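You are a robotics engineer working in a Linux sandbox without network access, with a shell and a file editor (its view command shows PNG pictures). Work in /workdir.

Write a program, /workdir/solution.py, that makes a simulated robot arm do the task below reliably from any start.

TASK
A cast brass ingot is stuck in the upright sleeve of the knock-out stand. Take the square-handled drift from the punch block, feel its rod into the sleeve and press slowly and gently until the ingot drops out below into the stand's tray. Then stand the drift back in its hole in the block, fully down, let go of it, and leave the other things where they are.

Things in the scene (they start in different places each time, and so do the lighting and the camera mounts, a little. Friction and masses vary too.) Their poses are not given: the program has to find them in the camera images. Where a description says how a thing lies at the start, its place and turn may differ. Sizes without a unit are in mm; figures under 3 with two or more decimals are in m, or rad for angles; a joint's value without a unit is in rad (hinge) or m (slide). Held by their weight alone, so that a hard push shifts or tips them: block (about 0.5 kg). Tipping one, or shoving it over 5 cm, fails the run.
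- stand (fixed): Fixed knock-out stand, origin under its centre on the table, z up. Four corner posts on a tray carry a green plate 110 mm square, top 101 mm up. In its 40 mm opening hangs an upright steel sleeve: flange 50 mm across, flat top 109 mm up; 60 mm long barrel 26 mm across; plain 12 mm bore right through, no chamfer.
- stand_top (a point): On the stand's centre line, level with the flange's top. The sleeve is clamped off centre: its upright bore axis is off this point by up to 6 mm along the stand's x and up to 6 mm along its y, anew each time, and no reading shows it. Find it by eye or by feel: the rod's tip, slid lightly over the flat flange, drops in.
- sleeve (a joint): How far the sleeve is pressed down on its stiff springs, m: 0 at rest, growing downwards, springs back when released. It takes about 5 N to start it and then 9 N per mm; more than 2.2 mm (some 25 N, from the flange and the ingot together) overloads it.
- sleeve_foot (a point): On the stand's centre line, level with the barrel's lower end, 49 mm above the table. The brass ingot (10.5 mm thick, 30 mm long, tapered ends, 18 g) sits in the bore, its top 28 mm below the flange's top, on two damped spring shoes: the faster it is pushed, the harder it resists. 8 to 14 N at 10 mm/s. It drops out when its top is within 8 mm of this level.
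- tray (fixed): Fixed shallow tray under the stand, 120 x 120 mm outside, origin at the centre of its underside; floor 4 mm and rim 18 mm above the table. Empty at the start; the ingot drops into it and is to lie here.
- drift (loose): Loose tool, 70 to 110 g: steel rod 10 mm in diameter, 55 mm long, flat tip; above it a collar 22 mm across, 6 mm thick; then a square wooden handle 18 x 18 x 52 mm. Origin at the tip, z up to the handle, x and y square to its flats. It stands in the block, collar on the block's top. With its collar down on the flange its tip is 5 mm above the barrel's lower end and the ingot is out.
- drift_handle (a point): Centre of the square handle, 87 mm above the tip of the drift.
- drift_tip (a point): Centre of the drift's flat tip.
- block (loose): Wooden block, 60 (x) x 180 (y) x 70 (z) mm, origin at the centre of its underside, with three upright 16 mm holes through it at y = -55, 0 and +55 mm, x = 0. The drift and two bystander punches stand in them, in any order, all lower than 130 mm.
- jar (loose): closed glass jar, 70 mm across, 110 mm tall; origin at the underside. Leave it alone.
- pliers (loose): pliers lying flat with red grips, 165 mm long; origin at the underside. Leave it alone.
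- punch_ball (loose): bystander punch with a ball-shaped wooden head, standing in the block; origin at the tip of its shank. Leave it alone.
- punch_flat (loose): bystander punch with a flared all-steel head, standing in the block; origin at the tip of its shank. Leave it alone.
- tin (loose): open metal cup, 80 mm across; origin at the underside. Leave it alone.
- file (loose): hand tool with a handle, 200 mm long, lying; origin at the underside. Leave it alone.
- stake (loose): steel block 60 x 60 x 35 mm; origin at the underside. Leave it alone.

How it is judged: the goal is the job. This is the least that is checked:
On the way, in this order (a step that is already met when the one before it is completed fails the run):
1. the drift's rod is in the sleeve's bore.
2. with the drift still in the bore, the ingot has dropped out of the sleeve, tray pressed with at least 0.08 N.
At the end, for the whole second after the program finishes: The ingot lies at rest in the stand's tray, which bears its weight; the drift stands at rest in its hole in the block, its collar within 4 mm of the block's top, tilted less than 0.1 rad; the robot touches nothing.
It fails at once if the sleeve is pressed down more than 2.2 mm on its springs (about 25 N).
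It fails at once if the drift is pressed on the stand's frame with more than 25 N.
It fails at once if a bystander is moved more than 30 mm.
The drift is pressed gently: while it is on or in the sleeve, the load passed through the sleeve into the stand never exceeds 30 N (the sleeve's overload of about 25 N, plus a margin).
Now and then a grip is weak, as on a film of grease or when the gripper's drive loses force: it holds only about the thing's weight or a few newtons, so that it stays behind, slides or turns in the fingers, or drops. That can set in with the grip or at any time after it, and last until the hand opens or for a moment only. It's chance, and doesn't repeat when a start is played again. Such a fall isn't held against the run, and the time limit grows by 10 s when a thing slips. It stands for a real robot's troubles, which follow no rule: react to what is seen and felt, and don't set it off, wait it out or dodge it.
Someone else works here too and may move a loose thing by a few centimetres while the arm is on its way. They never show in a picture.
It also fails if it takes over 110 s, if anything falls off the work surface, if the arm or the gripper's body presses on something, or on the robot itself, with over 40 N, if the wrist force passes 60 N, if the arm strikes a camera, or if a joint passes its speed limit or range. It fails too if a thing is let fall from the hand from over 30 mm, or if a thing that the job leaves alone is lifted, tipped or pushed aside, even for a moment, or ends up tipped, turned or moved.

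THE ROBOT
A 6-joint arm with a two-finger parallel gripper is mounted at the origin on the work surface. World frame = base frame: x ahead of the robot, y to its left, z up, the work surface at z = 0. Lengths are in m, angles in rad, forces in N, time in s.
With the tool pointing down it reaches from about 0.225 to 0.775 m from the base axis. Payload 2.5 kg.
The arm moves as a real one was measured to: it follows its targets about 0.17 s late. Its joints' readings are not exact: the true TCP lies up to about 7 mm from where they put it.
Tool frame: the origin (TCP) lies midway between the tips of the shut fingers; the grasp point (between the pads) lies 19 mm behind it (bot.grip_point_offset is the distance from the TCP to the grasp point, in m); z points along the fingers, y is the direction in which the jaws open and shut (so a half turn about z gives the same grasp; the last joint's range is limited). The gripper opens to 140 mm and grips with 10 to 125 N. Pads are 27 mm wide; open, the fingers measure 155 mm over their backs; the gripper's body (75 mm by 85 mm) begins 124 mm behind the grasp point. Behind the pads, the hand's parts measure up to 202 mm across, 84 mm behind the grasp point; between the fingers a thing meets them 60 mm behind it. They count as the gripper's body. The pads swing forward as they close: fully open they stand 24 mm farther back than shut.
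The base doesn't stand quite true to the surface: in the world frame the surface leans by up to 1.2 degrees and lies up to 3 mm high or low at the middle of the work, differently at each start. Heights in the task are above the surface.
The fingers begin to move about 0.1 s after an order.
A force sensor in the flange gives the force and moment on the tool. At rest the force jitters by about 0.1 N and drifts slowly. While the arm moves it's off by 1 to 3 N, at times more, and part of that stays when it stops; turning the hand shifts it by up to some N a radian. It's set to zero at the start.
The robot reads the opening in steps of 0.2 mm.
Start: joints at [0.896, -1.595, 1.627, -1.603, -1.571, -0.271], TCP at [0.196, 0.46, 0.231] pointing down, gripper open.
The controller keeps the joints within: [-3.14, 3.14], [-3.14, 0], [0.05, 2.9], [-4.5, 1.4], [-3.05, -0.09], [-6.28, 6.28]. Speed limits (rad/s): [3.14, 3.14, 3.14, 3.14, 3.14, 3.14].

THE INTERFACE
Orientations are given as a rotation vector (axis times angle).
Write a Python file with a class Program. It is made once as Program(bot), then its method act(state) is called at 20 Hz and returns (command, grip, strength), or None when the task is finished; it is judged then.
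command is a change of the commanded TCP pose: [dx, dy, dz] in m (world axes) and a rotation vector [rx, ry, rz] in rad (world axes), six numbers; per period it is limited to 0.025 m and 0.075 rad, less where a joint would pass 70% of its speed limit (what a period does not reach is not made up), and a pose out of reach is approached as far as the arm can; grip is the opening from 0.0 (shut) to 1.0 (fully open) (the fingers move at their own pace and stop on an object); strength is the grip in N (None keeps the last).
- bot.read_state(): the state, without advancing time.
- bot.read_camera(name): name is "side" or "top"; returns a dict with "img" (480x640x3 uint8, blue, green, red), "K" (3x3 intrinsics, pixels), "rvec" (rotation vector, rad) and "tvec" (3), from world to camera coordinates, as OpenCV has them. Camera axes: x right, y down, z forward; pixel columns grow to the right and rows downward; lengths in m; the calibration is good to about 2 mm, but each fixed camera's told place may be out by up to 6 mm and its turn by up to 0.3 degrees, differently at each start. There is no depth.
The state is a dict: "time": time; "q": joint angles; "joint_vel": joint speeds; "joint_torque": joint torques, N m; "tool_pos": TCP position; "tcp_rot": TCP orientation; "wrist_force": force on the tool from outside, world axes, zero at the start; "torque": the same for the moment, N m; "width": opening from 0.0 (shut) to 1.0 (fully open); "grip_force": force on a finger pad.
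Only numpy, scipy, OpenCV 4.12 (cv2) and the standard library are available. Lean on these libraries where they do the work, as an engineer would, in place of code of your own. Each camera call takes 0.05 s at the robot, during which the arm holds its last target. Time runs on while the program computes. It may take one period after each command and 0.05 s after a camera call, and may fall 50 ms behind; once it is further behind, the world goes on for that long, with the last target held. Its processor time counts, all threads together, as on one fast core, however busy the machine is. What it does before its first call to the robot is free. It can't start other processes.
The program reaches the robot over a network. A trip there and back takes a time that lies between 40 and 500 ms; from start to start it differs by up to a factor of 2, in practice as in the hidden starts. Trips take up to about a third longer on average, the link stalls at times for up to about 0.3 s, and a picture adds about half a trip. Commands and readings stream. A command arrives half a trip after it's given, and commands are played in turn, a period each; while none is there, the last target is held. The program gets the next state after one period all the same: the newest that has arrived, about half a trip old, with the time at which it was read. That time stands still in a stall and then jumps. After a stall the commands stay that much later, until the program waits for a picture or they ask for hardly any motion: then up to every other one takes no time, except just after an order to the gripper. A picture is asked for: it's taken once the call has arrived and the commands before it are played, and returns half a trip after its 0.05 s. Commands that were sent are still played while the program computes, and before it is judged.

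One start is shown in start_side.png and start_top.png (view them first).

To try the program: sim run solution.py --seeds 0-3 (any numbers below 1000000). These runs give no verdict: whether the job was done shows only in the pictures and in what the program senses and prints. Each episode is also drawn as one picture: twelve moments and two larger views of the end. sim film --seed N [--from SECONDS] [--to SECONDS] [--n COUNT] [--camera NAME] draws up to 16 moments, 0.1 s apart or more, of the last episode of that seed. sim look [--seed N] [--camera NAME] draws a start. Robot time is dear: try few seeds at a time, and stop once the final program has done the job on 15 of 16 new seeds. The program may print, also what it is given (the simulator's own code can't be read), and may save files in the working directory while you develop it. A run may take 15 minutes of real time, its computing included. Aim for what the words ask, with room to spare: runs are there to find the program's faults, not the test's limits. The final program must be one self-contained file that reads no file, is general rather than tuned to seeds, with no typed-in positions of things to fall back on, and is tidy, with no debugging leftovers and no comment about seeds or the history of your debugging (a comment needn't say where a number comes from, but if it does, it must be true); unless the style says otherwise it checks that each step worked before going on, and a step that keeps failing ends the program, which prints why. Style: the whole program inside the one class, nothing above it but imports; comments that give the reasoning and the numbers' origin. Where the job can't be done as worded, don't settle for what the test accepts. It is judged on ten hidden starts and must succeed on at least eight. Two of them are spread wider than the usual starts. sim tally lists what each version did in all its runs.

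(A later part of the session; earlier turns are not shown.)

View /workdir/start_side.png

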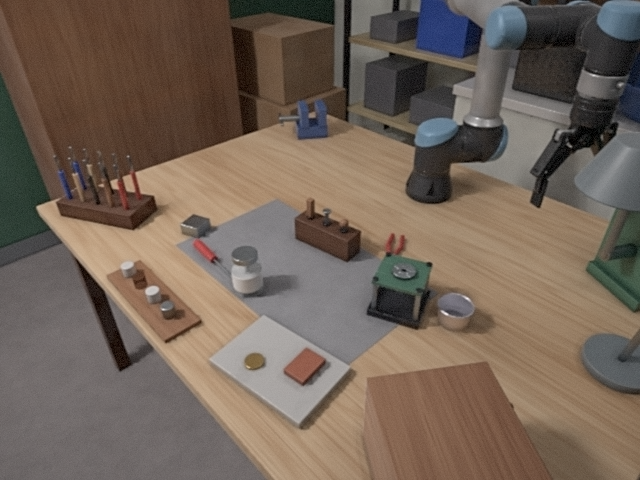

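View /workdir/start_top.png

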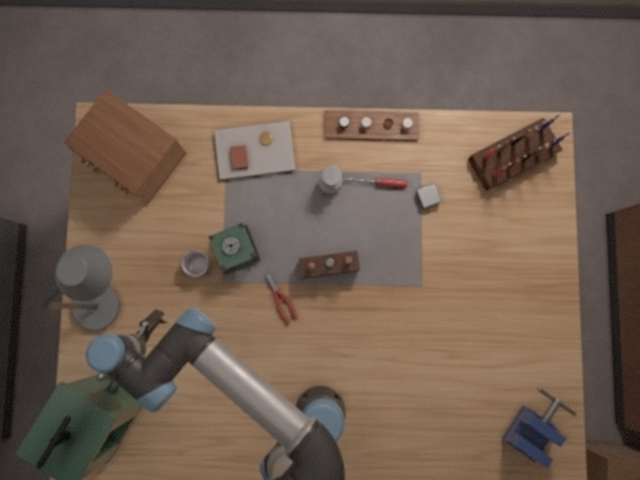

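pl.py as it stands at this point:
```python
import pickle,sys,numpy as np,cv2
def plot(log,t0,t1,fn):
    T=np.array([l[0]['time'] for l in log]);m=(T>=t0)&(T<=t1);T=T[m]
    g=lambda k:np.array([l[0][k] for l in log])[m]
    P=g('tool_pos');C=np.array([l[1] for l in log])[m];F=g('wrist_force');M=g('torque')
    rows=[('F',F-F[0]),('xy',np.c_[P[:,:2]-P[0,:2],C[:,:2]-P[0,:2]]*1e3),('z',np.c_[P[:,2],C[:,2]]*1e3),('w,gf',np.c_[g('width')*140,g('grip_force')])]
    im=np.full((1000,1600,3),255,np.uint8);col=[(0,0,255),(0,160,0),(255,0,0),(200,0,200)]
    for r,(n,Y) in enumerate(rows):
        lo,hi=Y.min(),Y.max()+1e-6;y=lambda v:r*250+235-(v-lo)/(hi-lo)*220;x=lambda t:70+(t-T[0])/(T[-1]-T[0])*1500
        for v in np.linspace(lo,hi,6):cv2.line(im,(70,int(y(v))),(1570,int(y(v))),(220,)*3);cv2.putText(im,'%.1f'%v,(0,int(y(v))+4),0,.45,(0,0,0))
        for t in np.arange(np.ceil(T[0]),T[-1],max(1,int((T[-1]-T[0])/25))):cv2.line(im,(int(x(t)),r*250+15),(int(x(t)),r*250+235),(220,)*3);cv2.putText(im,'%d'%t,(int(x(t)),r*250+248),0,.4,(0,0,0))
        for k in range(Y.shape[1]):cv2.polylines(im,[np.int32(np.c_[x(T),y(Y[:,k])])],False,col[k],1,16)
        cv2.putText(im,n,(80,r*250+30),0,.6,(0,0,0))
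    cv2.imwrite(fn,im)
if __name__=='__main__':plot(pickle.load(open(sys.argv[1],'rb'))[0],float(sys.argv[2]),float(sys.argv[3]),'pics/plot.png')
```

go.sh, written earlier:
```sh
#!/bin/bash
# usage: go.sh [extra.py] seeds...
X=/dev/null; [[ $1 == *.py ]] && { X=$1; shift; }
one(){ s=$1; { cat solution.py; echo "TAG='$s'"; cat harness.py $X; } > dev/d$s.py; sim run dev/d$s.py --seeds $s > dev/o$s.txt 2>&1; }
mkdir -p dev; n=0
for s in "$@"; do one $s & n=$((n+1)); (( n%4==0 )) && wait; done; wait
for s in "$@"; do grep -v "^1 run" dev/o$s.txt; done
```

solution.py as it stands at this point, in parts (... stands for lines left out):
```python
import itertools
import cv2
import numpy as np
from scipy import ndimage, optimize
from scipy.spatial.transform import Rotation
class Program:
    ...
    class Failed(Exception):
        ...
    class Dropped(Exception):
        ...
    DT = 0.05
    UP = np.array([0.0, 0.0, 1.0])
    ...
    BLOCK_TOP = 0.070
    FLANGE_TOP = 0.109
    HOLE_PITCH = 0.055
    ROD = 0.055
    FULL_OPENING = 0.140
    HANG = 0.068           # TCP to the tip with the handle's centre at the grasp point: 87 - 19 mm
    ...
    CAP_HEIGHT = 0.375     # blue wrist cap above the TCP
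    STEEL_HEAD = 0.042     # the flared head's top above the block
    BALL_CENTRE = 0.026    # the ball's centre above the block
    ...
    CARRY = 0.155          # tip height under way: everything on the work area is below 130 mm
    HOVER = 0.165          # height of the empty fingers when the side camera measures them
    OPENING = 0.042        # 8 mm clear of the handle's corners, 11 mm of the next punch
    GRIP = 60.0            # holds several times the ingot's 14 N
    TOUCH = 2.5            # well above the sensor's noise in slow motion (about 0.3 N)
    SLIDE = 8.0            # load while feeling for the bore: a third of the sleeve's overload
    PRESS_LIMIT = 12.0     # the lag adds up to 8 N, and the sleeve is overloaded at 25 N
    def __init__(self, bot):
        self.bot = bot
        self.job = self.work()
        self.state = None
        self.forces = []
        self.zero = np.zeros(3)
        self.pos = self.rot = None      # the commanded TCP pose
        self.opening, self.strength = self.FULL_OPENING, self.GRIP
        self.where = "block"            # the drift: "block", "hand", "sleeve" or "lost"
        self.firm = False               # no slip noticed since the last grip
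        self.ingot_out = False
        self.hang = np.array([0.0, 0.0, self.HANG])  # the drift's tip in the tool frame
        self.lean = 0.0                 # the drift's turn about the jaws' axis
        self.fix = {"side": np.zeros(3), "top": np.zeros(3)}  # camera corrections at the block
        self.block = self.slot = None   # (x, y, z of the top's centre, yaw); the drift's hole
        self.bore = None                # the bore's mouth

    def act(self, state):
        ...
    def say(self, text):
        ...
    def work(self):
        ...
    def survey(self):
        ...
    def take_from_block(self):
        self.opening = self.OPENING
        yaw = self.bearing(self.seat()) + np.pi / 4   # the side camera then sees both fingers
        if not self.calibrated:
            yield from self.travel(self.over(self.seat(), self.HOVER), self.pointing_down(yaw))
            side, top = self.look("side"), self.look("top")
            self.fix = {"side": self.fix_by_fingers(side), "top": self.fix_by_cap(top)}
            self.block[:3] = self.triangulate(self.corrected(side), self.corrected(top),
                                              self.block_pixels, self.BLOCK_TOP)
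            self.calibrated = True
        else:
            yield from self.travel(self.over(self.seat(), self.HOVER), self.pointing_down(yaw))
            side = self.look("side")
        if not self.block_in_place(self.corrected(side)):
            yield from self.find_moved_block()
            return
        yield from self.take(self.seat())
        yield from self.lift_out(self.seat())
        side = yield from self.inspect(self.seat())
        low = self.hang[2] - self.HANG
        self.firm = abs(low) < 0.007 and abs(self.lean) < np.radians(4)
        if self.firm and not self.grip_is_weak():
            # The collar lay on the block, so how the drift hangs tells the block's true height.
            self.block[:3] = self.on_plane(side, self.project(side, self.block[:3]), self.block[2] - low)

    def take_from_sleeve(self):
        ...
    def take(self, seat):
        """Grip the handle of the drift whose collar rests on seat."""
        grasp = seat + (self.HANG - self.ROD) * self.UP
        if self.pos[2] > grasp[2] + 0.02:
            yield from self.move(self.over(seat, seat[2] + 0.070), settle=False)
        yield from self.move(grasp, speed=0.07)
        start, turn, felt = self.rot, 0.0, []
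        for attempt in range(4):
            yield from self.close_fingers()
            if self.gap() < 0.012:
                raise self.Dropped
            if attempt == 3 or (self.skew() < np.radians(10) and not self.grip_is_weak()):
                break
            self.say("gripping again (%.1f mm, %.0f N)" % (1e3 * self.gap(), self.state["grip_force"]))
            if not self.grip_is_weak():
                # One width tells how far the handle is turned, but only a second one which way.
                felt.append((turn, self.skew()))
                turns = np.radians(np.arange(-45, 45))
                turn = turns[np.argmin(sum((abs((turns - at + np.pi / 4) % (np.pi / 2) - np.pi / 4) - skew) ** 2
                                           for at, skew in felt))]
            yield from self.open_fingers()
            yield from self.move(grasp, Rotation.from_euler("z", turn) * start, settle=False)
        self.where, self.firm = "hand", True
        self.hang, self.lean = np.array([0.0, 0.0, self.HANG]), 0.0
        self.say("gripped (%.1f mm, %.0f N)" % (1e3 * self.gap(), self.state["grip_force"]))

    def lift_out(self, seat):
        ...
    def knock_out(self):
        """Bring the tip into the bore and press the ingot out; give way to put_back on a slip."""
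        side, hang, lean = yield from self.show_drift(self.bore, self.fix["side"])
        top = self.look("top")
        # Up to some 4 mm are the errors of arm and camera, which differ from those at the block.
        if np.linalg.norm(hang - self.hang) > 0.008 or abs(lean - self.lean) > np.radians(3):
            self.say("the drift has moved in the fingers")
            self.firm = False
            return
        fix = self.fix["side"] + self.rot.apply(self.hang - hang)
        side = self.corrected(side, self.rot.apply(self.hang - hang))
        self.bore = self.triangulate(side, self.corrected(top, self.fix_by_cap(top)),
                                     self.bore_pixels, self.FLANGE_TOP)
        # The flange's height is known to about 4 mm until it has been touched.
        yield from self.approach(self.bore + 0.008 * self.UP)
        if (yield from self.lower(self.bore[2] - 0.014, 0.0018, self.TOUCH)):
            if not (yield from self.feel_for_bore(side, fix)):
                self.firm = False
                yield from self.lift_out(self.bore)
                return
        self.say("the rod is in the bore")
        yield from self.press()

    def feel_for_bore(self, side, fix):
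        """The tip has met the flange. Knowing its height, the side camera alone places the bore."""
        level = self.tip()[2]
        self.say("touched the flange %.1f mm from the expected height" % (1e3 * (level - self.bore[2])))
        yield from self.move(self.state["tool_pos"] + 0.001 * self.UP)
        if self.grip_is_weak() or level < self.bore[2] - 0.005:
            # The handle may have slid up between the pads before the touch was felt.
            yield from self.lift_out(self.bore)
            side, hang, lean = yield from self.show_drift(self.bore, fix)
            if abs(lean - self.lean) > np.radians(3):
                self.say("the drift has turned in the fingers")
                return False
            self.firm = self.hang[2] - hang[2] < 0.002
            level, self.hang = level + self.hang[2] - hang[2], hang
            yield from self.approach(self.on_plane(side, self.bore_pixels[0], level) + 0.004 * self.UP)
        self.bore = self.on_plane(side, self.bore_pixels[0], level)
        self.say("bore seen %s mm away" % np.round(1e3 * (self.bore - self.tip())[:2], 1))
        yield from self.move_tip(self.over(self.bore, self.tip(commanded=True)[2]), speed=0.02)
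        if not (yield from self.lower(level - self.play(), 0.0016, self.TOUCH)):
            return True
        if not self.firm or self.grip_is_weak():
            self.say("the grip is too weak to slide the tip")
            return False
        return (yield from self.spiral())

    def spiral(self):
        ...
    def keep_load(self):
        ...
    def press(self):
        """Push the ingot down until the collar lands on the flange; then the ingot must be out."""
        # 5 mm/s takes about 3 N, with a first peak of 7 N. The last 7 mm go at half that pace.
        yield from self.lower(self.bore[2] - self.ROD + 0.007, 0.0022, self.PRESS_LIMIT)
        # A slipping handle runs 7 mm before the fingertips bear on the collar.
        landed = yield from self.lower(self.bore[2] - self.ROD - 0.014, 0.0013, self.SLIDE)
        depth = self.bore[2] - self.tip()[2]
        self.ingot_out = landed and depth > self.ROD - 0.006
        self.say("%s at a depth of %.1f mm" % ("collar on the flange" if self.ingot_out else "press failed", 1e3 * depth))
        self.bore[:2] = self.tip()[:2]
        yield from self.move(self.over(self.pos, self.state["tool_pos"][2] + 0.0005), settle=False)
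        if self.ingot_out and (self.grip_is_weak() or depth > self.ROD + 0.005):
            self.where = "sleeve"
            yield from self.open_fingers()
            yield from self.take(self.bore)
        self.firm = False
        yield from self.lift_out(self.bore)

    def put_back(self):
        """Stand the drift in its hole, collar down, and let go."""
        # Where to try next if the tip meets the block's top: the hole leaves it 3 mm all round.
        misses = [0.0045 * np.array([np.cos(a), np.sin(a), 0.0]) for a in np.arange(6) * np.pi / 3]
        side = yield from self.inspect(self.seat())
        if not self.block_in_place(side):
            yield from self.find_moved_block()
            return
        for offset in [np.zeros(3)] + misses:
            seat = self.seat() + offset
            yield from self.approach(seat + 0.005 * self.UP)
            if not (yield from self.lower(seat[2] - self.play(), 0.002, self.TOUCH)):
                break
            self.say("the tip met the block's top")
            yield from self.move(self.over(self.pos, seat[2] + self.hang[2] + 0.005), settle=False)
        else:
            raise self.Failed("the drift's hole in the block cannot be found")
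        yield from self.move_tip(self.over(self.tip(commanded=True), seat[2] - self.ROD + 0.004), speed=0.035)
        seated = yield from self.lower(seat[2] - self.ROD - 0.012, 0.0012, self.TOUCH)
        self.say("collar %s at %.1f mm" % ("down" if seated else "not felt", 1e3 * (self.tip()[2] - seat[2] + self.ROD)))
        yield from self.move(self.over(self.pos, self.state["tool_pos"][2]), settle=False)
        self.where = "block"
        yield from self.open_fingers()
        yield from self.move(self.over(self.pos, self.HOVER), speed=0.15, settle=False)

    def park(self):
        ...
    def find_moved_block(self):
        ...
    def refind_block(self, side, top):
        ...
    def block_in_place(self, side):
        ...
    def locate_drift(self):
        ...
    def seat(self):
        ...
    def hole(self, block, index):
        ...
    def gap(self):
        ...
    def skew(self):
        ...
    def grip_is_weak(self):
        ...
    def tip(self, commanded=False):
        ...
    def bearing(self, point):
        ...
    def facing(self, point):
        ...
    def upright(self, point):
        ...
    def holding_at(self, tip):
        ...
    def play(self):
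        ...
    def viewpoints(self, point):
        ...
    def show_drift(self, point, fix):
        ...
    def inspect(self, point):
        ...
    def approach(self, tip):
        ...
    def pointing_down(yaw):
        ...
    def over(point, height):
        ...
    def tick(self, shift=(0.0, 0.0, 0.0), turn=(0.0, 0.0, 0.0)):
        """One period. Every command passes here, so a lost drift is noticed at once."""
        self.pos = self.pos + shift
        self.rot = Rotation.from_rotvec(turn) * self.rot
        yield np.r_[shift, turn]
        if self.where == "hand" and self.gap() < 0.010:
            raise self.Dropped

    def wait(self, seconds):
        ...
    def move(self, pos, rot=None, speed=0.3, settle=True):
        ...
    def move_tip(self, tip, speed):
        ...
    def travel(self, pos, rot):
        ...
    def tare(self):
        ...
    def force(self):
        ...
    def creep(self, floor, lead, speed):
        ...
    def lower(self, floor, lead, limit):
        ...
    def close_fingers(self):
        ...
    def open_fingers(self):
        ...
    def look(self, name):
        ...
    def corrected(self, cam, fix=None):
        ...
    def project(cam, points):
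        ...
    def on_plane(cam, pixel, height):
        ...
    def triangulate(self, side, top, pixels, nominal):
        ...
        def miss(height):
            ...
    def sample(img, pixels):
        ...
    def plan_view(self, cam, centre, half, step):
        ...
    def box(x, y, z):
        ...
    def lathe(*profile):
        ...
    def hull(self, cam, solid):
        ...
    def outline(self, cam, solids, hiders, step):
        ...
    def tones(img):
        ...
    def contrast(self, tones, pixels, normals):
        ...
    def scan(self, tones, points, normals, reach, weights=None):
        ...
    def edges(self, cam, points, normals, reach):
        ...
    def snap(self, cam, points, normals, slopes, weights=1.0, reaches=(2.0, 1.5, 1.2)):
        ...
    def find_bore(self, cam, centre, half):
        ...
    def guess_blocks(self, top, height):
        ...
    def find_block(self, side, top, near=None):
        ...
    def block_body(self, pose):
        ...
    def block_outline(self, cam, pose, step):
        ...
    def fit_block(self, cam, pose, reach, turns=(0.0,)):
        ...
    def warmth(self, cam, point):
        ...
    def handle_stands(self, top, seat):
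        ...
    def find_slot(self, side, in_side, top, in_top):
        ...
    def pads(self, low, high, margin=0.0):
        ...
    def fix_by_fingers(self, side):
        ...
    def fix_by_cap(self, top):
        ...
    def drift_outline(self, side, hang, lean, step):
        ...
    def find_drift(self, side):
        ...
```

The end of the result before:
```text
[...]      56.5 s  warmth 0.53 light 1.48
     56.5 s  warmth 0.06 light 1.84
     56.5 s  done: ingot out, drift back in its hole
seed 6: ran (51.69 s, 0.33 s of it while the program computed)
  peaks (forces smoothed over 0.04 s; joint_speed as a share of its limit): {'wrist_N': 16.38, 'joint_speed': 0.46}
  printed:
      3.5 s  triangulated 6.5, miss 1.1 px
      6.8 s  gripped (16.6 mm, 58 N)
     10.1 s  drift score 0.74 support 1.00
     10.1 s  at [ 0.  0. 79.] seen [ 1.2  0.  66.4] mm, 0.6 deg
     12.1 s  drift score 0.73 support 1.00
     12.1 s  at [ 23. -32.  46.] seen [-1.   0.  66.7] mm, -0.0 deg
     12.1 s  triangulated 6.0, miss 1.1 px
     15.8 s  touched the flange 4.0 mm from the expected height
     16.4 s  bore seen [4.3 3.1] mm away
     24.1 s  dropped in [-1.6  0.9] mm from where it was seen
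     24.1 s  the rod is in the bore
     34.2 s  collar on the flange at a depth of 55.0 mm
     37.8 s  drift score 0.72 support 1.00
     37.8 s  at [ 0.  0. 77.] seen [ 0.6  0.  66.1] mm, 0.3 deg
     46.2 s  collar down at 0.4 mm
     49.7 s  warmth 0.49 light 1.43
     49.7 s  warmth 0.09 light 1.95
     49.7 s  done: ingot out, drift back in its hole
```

```bash
cd /workdir; python3 pl.py caps/last_3.pk 4 14; cp pics/plot.png pics/p1.png; python3 pl.py caps/last_3.pk 17 38; sim film --seed 3 --from 4 --to 12 --n 16
```

View /workdir/pics/p1.png

View /workdir/pics/plot.png

```text
picture: /workdir/pics/part_0_3.png
```

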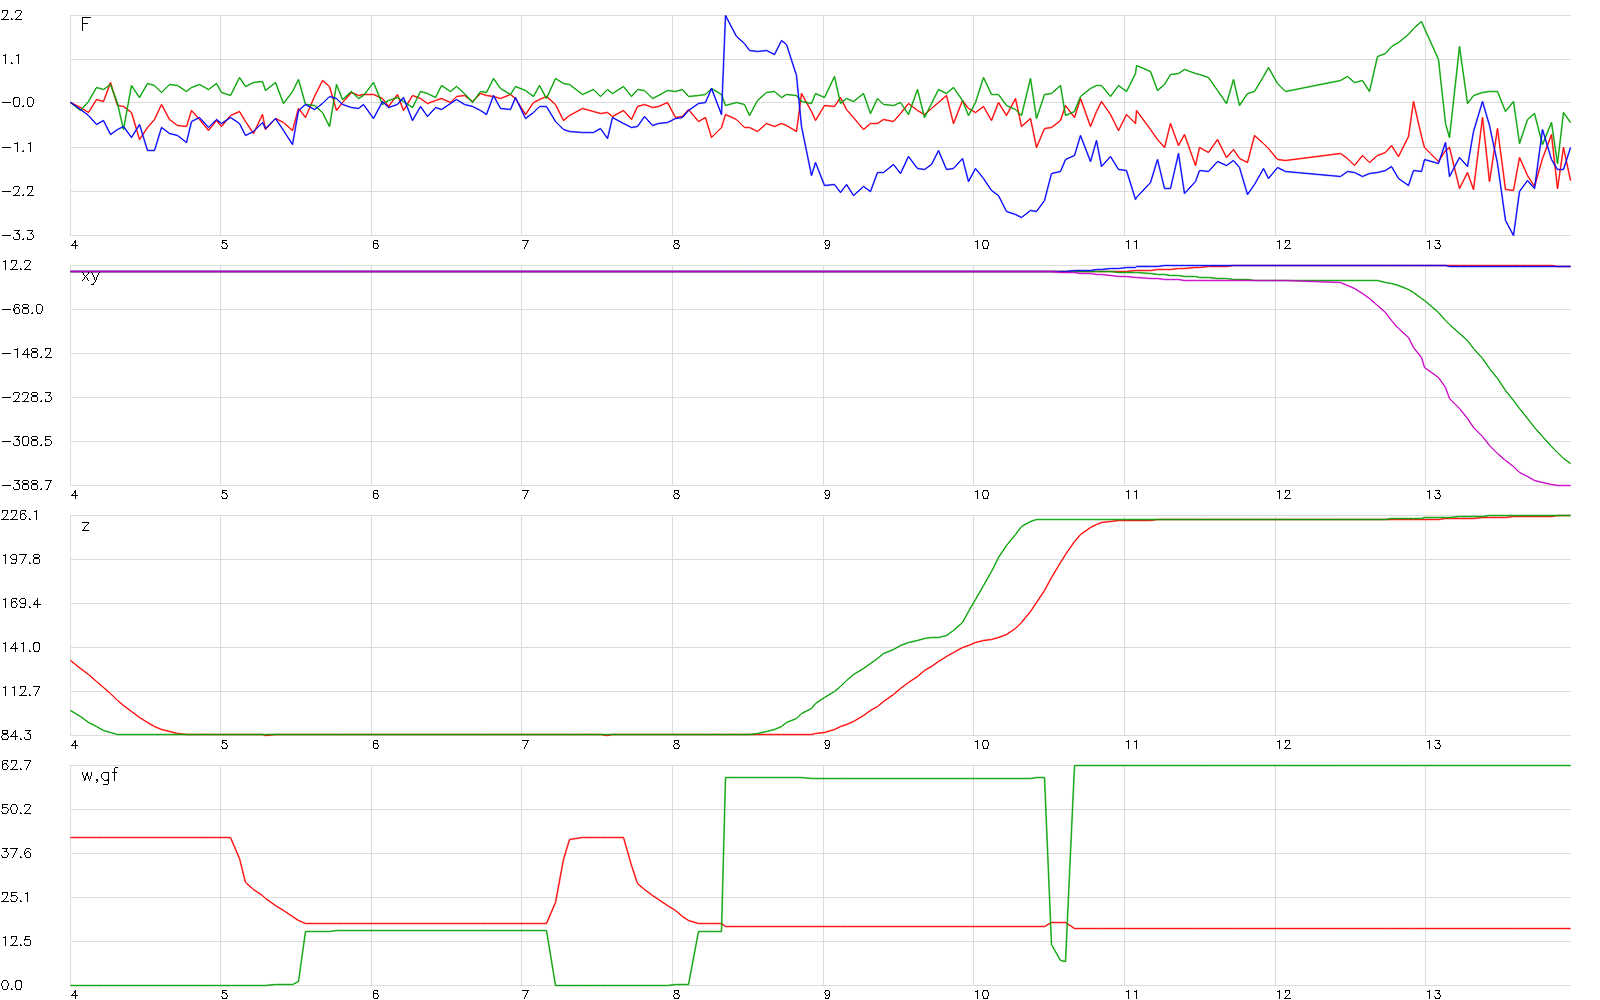

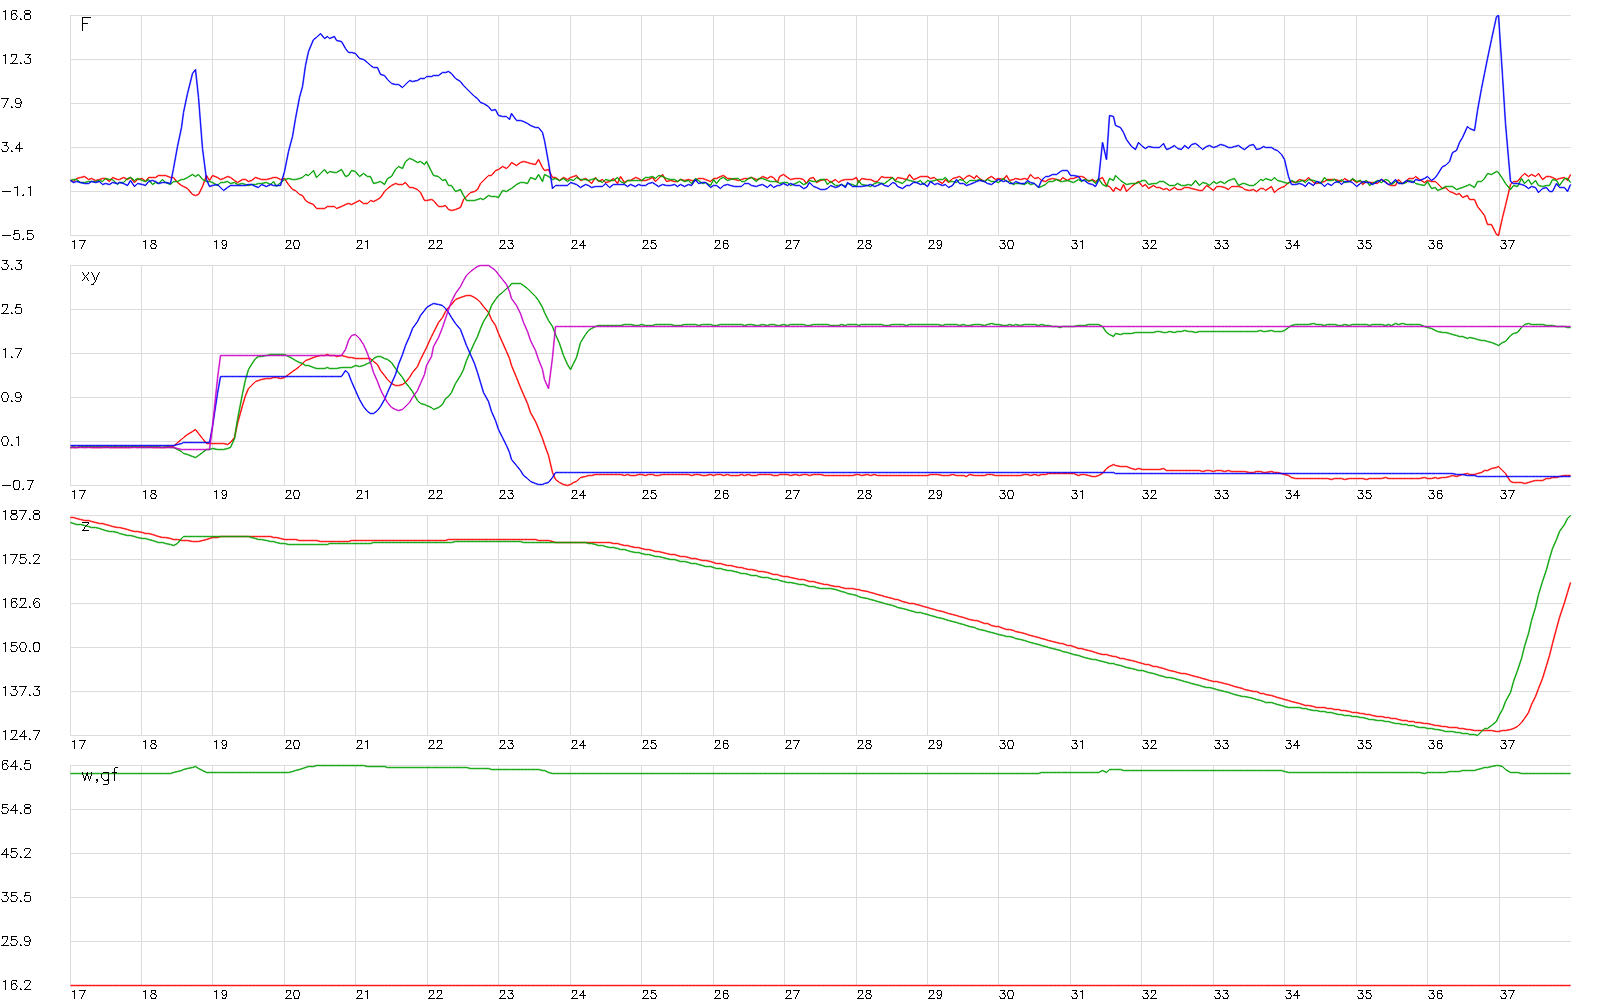

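```bash
cd /workdir; python3 - <<'E'
s=open('solution.py').read()
def rep(a,b):
    global s
    assert a in s,a
    s=s.replace(a,b)
rep('''        if self.where == "hand" and self.gap() < 0.010:
            raise self.Dropped
''','''        if self.where == "hand":
            if self.gap() < 0.010:
                raise self.Dropped
            if self.grip_is_weak() and not self.faltered:
                self.say("the grip falters (%.0f N)" % self.state["grip_force"])
                self.faltered, self.strength = True, 125.0
''')
rep('''        self.ingot_out = False
''','''        self.faltered = False           # the pads' force has dipped since the last grip
        self.ingot_out = False
''')
rep('self.where, self.firm = "hand", True','self.where, self.firm, self.faltered = "hand", True, False')
rep('''        self.firm = abs(low) < 0.007 and abs(self.lean) < np.radians(4)
        if self.firm and not self.grip_is_weak():''','''        self.firm = abs(low) < 0.012 and abs(self.lean) < np.radians(4) and not self.grip_is_weak()
        if abs(low) < 0.007 and not self.faltered:''')
rep("misses = [0.0045 * np.array([np.cos(a), np.sin(a), 0.0]) for a in np.arange(6) * np.pi / 3]",
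"angles = self.bearing(self.seat()) + np.radians([0, 180, 60, 240, 120, 300])\n        misses = [0.0045 * np.array([np.cos(a), np.sin(a), 0.0]) for a in angles]")
rep("self.ROD - 0.014, 0.0013, self.SLIDE)","self.ROD - 0.014, 0.0011, max(5.0, self.force()[2] + 3.0))")
rep("self.lower(level - self.play(), 0.0016, self.TOUCH)","self.lower(level - self.play(), 0.0013, self.TOUCH)")
rep("self.lower(self.bore[2] - 0.014, 0.0018","self.lower(self.bore[2] - 0.014, 0.0017")
open('solution.py','w').write(s)
E
./go.sh 7 8 9 10 11 12 13 14 | grep -v "drawn\|drift score\|printed\|warmth"
```

```text
seed 7: ran (59.22 s, 0.31 s of it while the program computed)
  peaks (forces smoothed over 0.04 s; joint_speed as a share of its limit): {'wrist_N': 10.79, 'joint_speed': 0.32}
      2.7 s  triangulated 10.7, miss 0.1 px
      7.1 s  gripping again (18.0 mm, 2 N)
      9.6 s  gripping again (17.8 mm, 9 N)
     11.2 s  gripped (16.6 mm, 59 N)
     14.7 s  at [-38.  47. 104.] seen [ 1.   0.  67.6] mm, 1.4 deg
     16.9 s  at [-32.  24.  46.] seen [ 2.8  0.  67.7] mm, 1.5 deg
     16.9 s  triangulated 4.1, miss 0.5 px
     21.3 s  touched the flange 0.5 mm from the expected height
     21.9 s  bore seen [0.5 0.7] mm away
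     30.0 s  dropped in [-1.9 -0.5] mm from where it was seen
     30.0 s  the rod is in the bore
     39.9 s  collar on the flange at a depth of 54.5 mm
     43.8 s  at [-38.  47. 104.] seen [ 1.   0.  67.7] mm, 1.4 deg
     53.5 s  collar down at 0.2 mm
     57.2 s  done: ingot out, drift back in its hole
seed 8: ran (57.21 s, 0.3 s of it while the program computed)
  peaks (forces smoothed over 0.04 s; joint_speed as a share of its limit): {'wrist_N': 10.54, 'joint_speed': 0.48}
      4.2 s  triangulated 6.6, miss 1.1 px
      7.8 s  gripping again (21.7 mm, 58 N)
      9.9 s  gripping again (17.8 mm, 11 N)
     11.7 s  gripped (16.4 mm, 59 N)
     16.0 s  at [ 17. -10.  78.] seen [-0.7  0.  68.5] mm, 0.5 deg
     18.8 s  at [-13.  15.  46.] seen [-4.6  0.  68. ] mm, -0.2 deg
     18.8 s  triangulated 2.8, miss 0.2 px
     22.7 s  touched the flange 2.4 mm from the expected height
     23.2 s  bore seen [2.4 2.1] mm away
     28.0 s  the rod is in the bore
     38.0 s  collar on the flange at a depth of 54.6 mm
     42.4 s  at [ 17. -10.  79.] seen [-0.9  0.  68.4] mm, 0.7 deg
     51.5 s  collar down at 0.4 mm
     55.1 s  done: ingot out, drift back in its hole
seed 9: ran (51.8 s, 0.34 s of it while the program computed)
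  peaks (forces smoothed over 0.04 s; joint_speed as a share of its limit): {'wrist_N': 12.22, 'joint_speed': 0.4}
      3.0 s  triangulated 5.0, miss 0.1 px
      6.7 s  gripping again (21.0 mm, 58 N)
      8.8 s  gripped (16.6 mm, 58 N)
     11.9 s  at [-41.  43.  95.] seen [-0.2  0.  68.2] mm, 1.1 deg
     14.1 s  at [ 0.  0. 46.] seen [ 0.6  0.  70.4] mm, 0.4 deg
     14.1 s  triangulated 6.2, miss 0.8 px
     22.1 s  the rod is in the bore
     32.0 s  collar on the flange at a depth of 54.0 mm
     35.5 s  at [-41.  43.  95.] seen [-0.1  0.  68.3] mm, 1.0 deg
     46.0 s  collar down at 0.1 mm
     49.5 s  done: ingot out, drift back in its hole
seed 10: ran (51.56 s, 0.3 s of it while the program computed)
  peaks (forces smoothed over 0.04 s; joint_speed as a share of its limit): {'wrist_N': 8.59, 'joint_speed': 0.48}
      3.9 s  triangulated 6.2, miss 1.4 px
      7.3 s  gripped (16.4 mm, 58 N)
     10.8 s  at [ 17. -11.  79.] seen [-1.4  0.  69.7] mm, 0.9 deg
     13.3 s  at [-14.  14.  91.] seen [-2.8  0.  66.9] mm, 1.2 deg
     13.3 s  triangulated 5.6, miss 1.9 px
     17.7 s  touched the flange 1.5 mm from the expected height
     18.2 s  bore seen [1.4 1.4] mm away
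     22.9 s  the rod is in the bore
     32.7 s  collar on the flange at a depth of 54.3 mm
     36.7 s  at [ 34. -21.  81.] seen [-1.9  0.  69.7] mm, 0.6 deg
     46.1 s  collar down at 0.3 mm
     49.6 s  done: ingot out, drift back in its hole
seed 11: ran (54.93 s, 0.27 s of it while the program computed)
  peaks (forces smoothed over 0.04 s; joint_speed as a share of its limit): {'wrist_N': 9.95, 'joint_speed': 0.44}
      3.5 s  triangulated 4.0, miss 1.1 px
      6.8 s  gripping again (21.2 mm, 58 N)
      9.8 s  gripping again (18.0 mm, 2 N)
     11.4 s  gripped (16.6 mm, 59 N)
     15.4 s  at [ 0.  0. 81.] seen [-1.   0.  68.2] mm, -0.6 deg
     17.5 s  at [ 14. -15. 136.] seen [-2.5  0.  66.5] mm, 0.1 deg
     17.5 s  triangulated -1.9, miss 0.9 px
     22.1 s  touched the flange 3.7 mm from the expected height
     22.6 s  bore seen [3.  2.9] mm away
     27.1 s  the rod is in the bore
     37.2 s  collar on the flange at a depth of 54.9 mm
     41.0 s  at [ 0.  0. 81.] seen [-1.1  0.  67.3] mm, 0.4 deg
     49.5 s  collar down at 1.0 mm
     53.0 s  done: ingot out, drift back in its hole
seed 12: ran (54.48 s, 0.34 s of it while the program computed)
  peaks (forces smoothed over 0.04 s; joint_speed as a share of its limit): {'wrist_N': 8.78, 'joint_speed': 0.36}
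      2.9 s  triangulated 5.0, miss 1.0 px
      6.6 s  gripping again (20.5 mm, 58 N)
      8.6 s  gripped (16.6 mm, 59 N)
     12.4 s  at [-14.  15. 155.] seen [-0.3  0.  67.6] mm, -0.3 deg
     15.2 s  at [ 17. -10.  46.] seen [ 0.2  0.  68.1] mm, -0.8 deg
     15.2 s  triangulated 8.6, miss 0.6 px
     23.1 s  the rod is in the bore
     33.3 s  collar on the flange at a depth of 53.8 mm
     37.6 s  at [-41.  44. 140.] seen [-0.3  0.  67.4] mm, -0.9 deg
     48.3 s  collar down at 0.2 mm
     52.2 s  done: ingot out, drift back in its hole
seed 13: stopped at 47.68 s: the force at the wrist passed 60 N (47.68 s, 0.17 s of it while the program computed)
  peaks (forces smoothed over 0.04 s; joint_speed as a share of its limit): {'wrist_N': 61.34, 'joint_speed': 0.42}
      2.9 s  triangulated 5.7, miss 0.2 px
      6.5 s  gripped (16.6 mm, 59 N)
     10.0 s  at [-14.  14. 124.] seen [-0.9  0.  68.4] mm, 1.2 deg
     12.2 s  at [ 16. -12.  46.] seen [ 0.3  0.  68.6] mm, 0.4 deg
     12.2 s  triangulated 4.0, miss 0.6 px
     16.9 s  touched the flange 0.4 mm from the expected height
     17.4 s  bore seen [0.5 0.6] mm away
     26.5 s  dropped in [-1.7 -1.5] mm from where it was seen
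     26.5 s  the rod is in the bore
     36.9 s  collar on the flange at a depth of 54.3 mm
     40.6 s  at [-14.  14. 125.] seen [-0.7  0.  57.6] mm, 1.1 deg
seed 14: ran (46.94 s, 0.28 s of it while the program computed)
  peaks (forces smoothed over 0.04 s; joint_speed as a share of its limit): {'wrist_N': 12.55, 'joint_speed': 0.38}
      2.7 s  triangulated 2.5, miss 0.7 px
      6.2 s  gripped (18.1 mm, 58 N)
      9.7 s  at [-26.  30.  82.] seen [ 3.9  0.  66.4] mm, -0.2 deg
     11.9 s  at [-16.  12.  46.] seen [ 5.8  0.  67. ] mm, 0.1 deg
     11.9 s  triangulated 5.1, miss 1.2 px
     19.4 s  the rod is in the bore
     28.8 s  collar on the flange at a depth of 53.4 mm
     32.6 s  at [-26.  30.  81.] seen [ 4.3  0.  65.9] mm, 0.3 deg
     41.3 s  collar down at 0.8 mm
     44.8 s  done: ingot out, drift back in its hole
```

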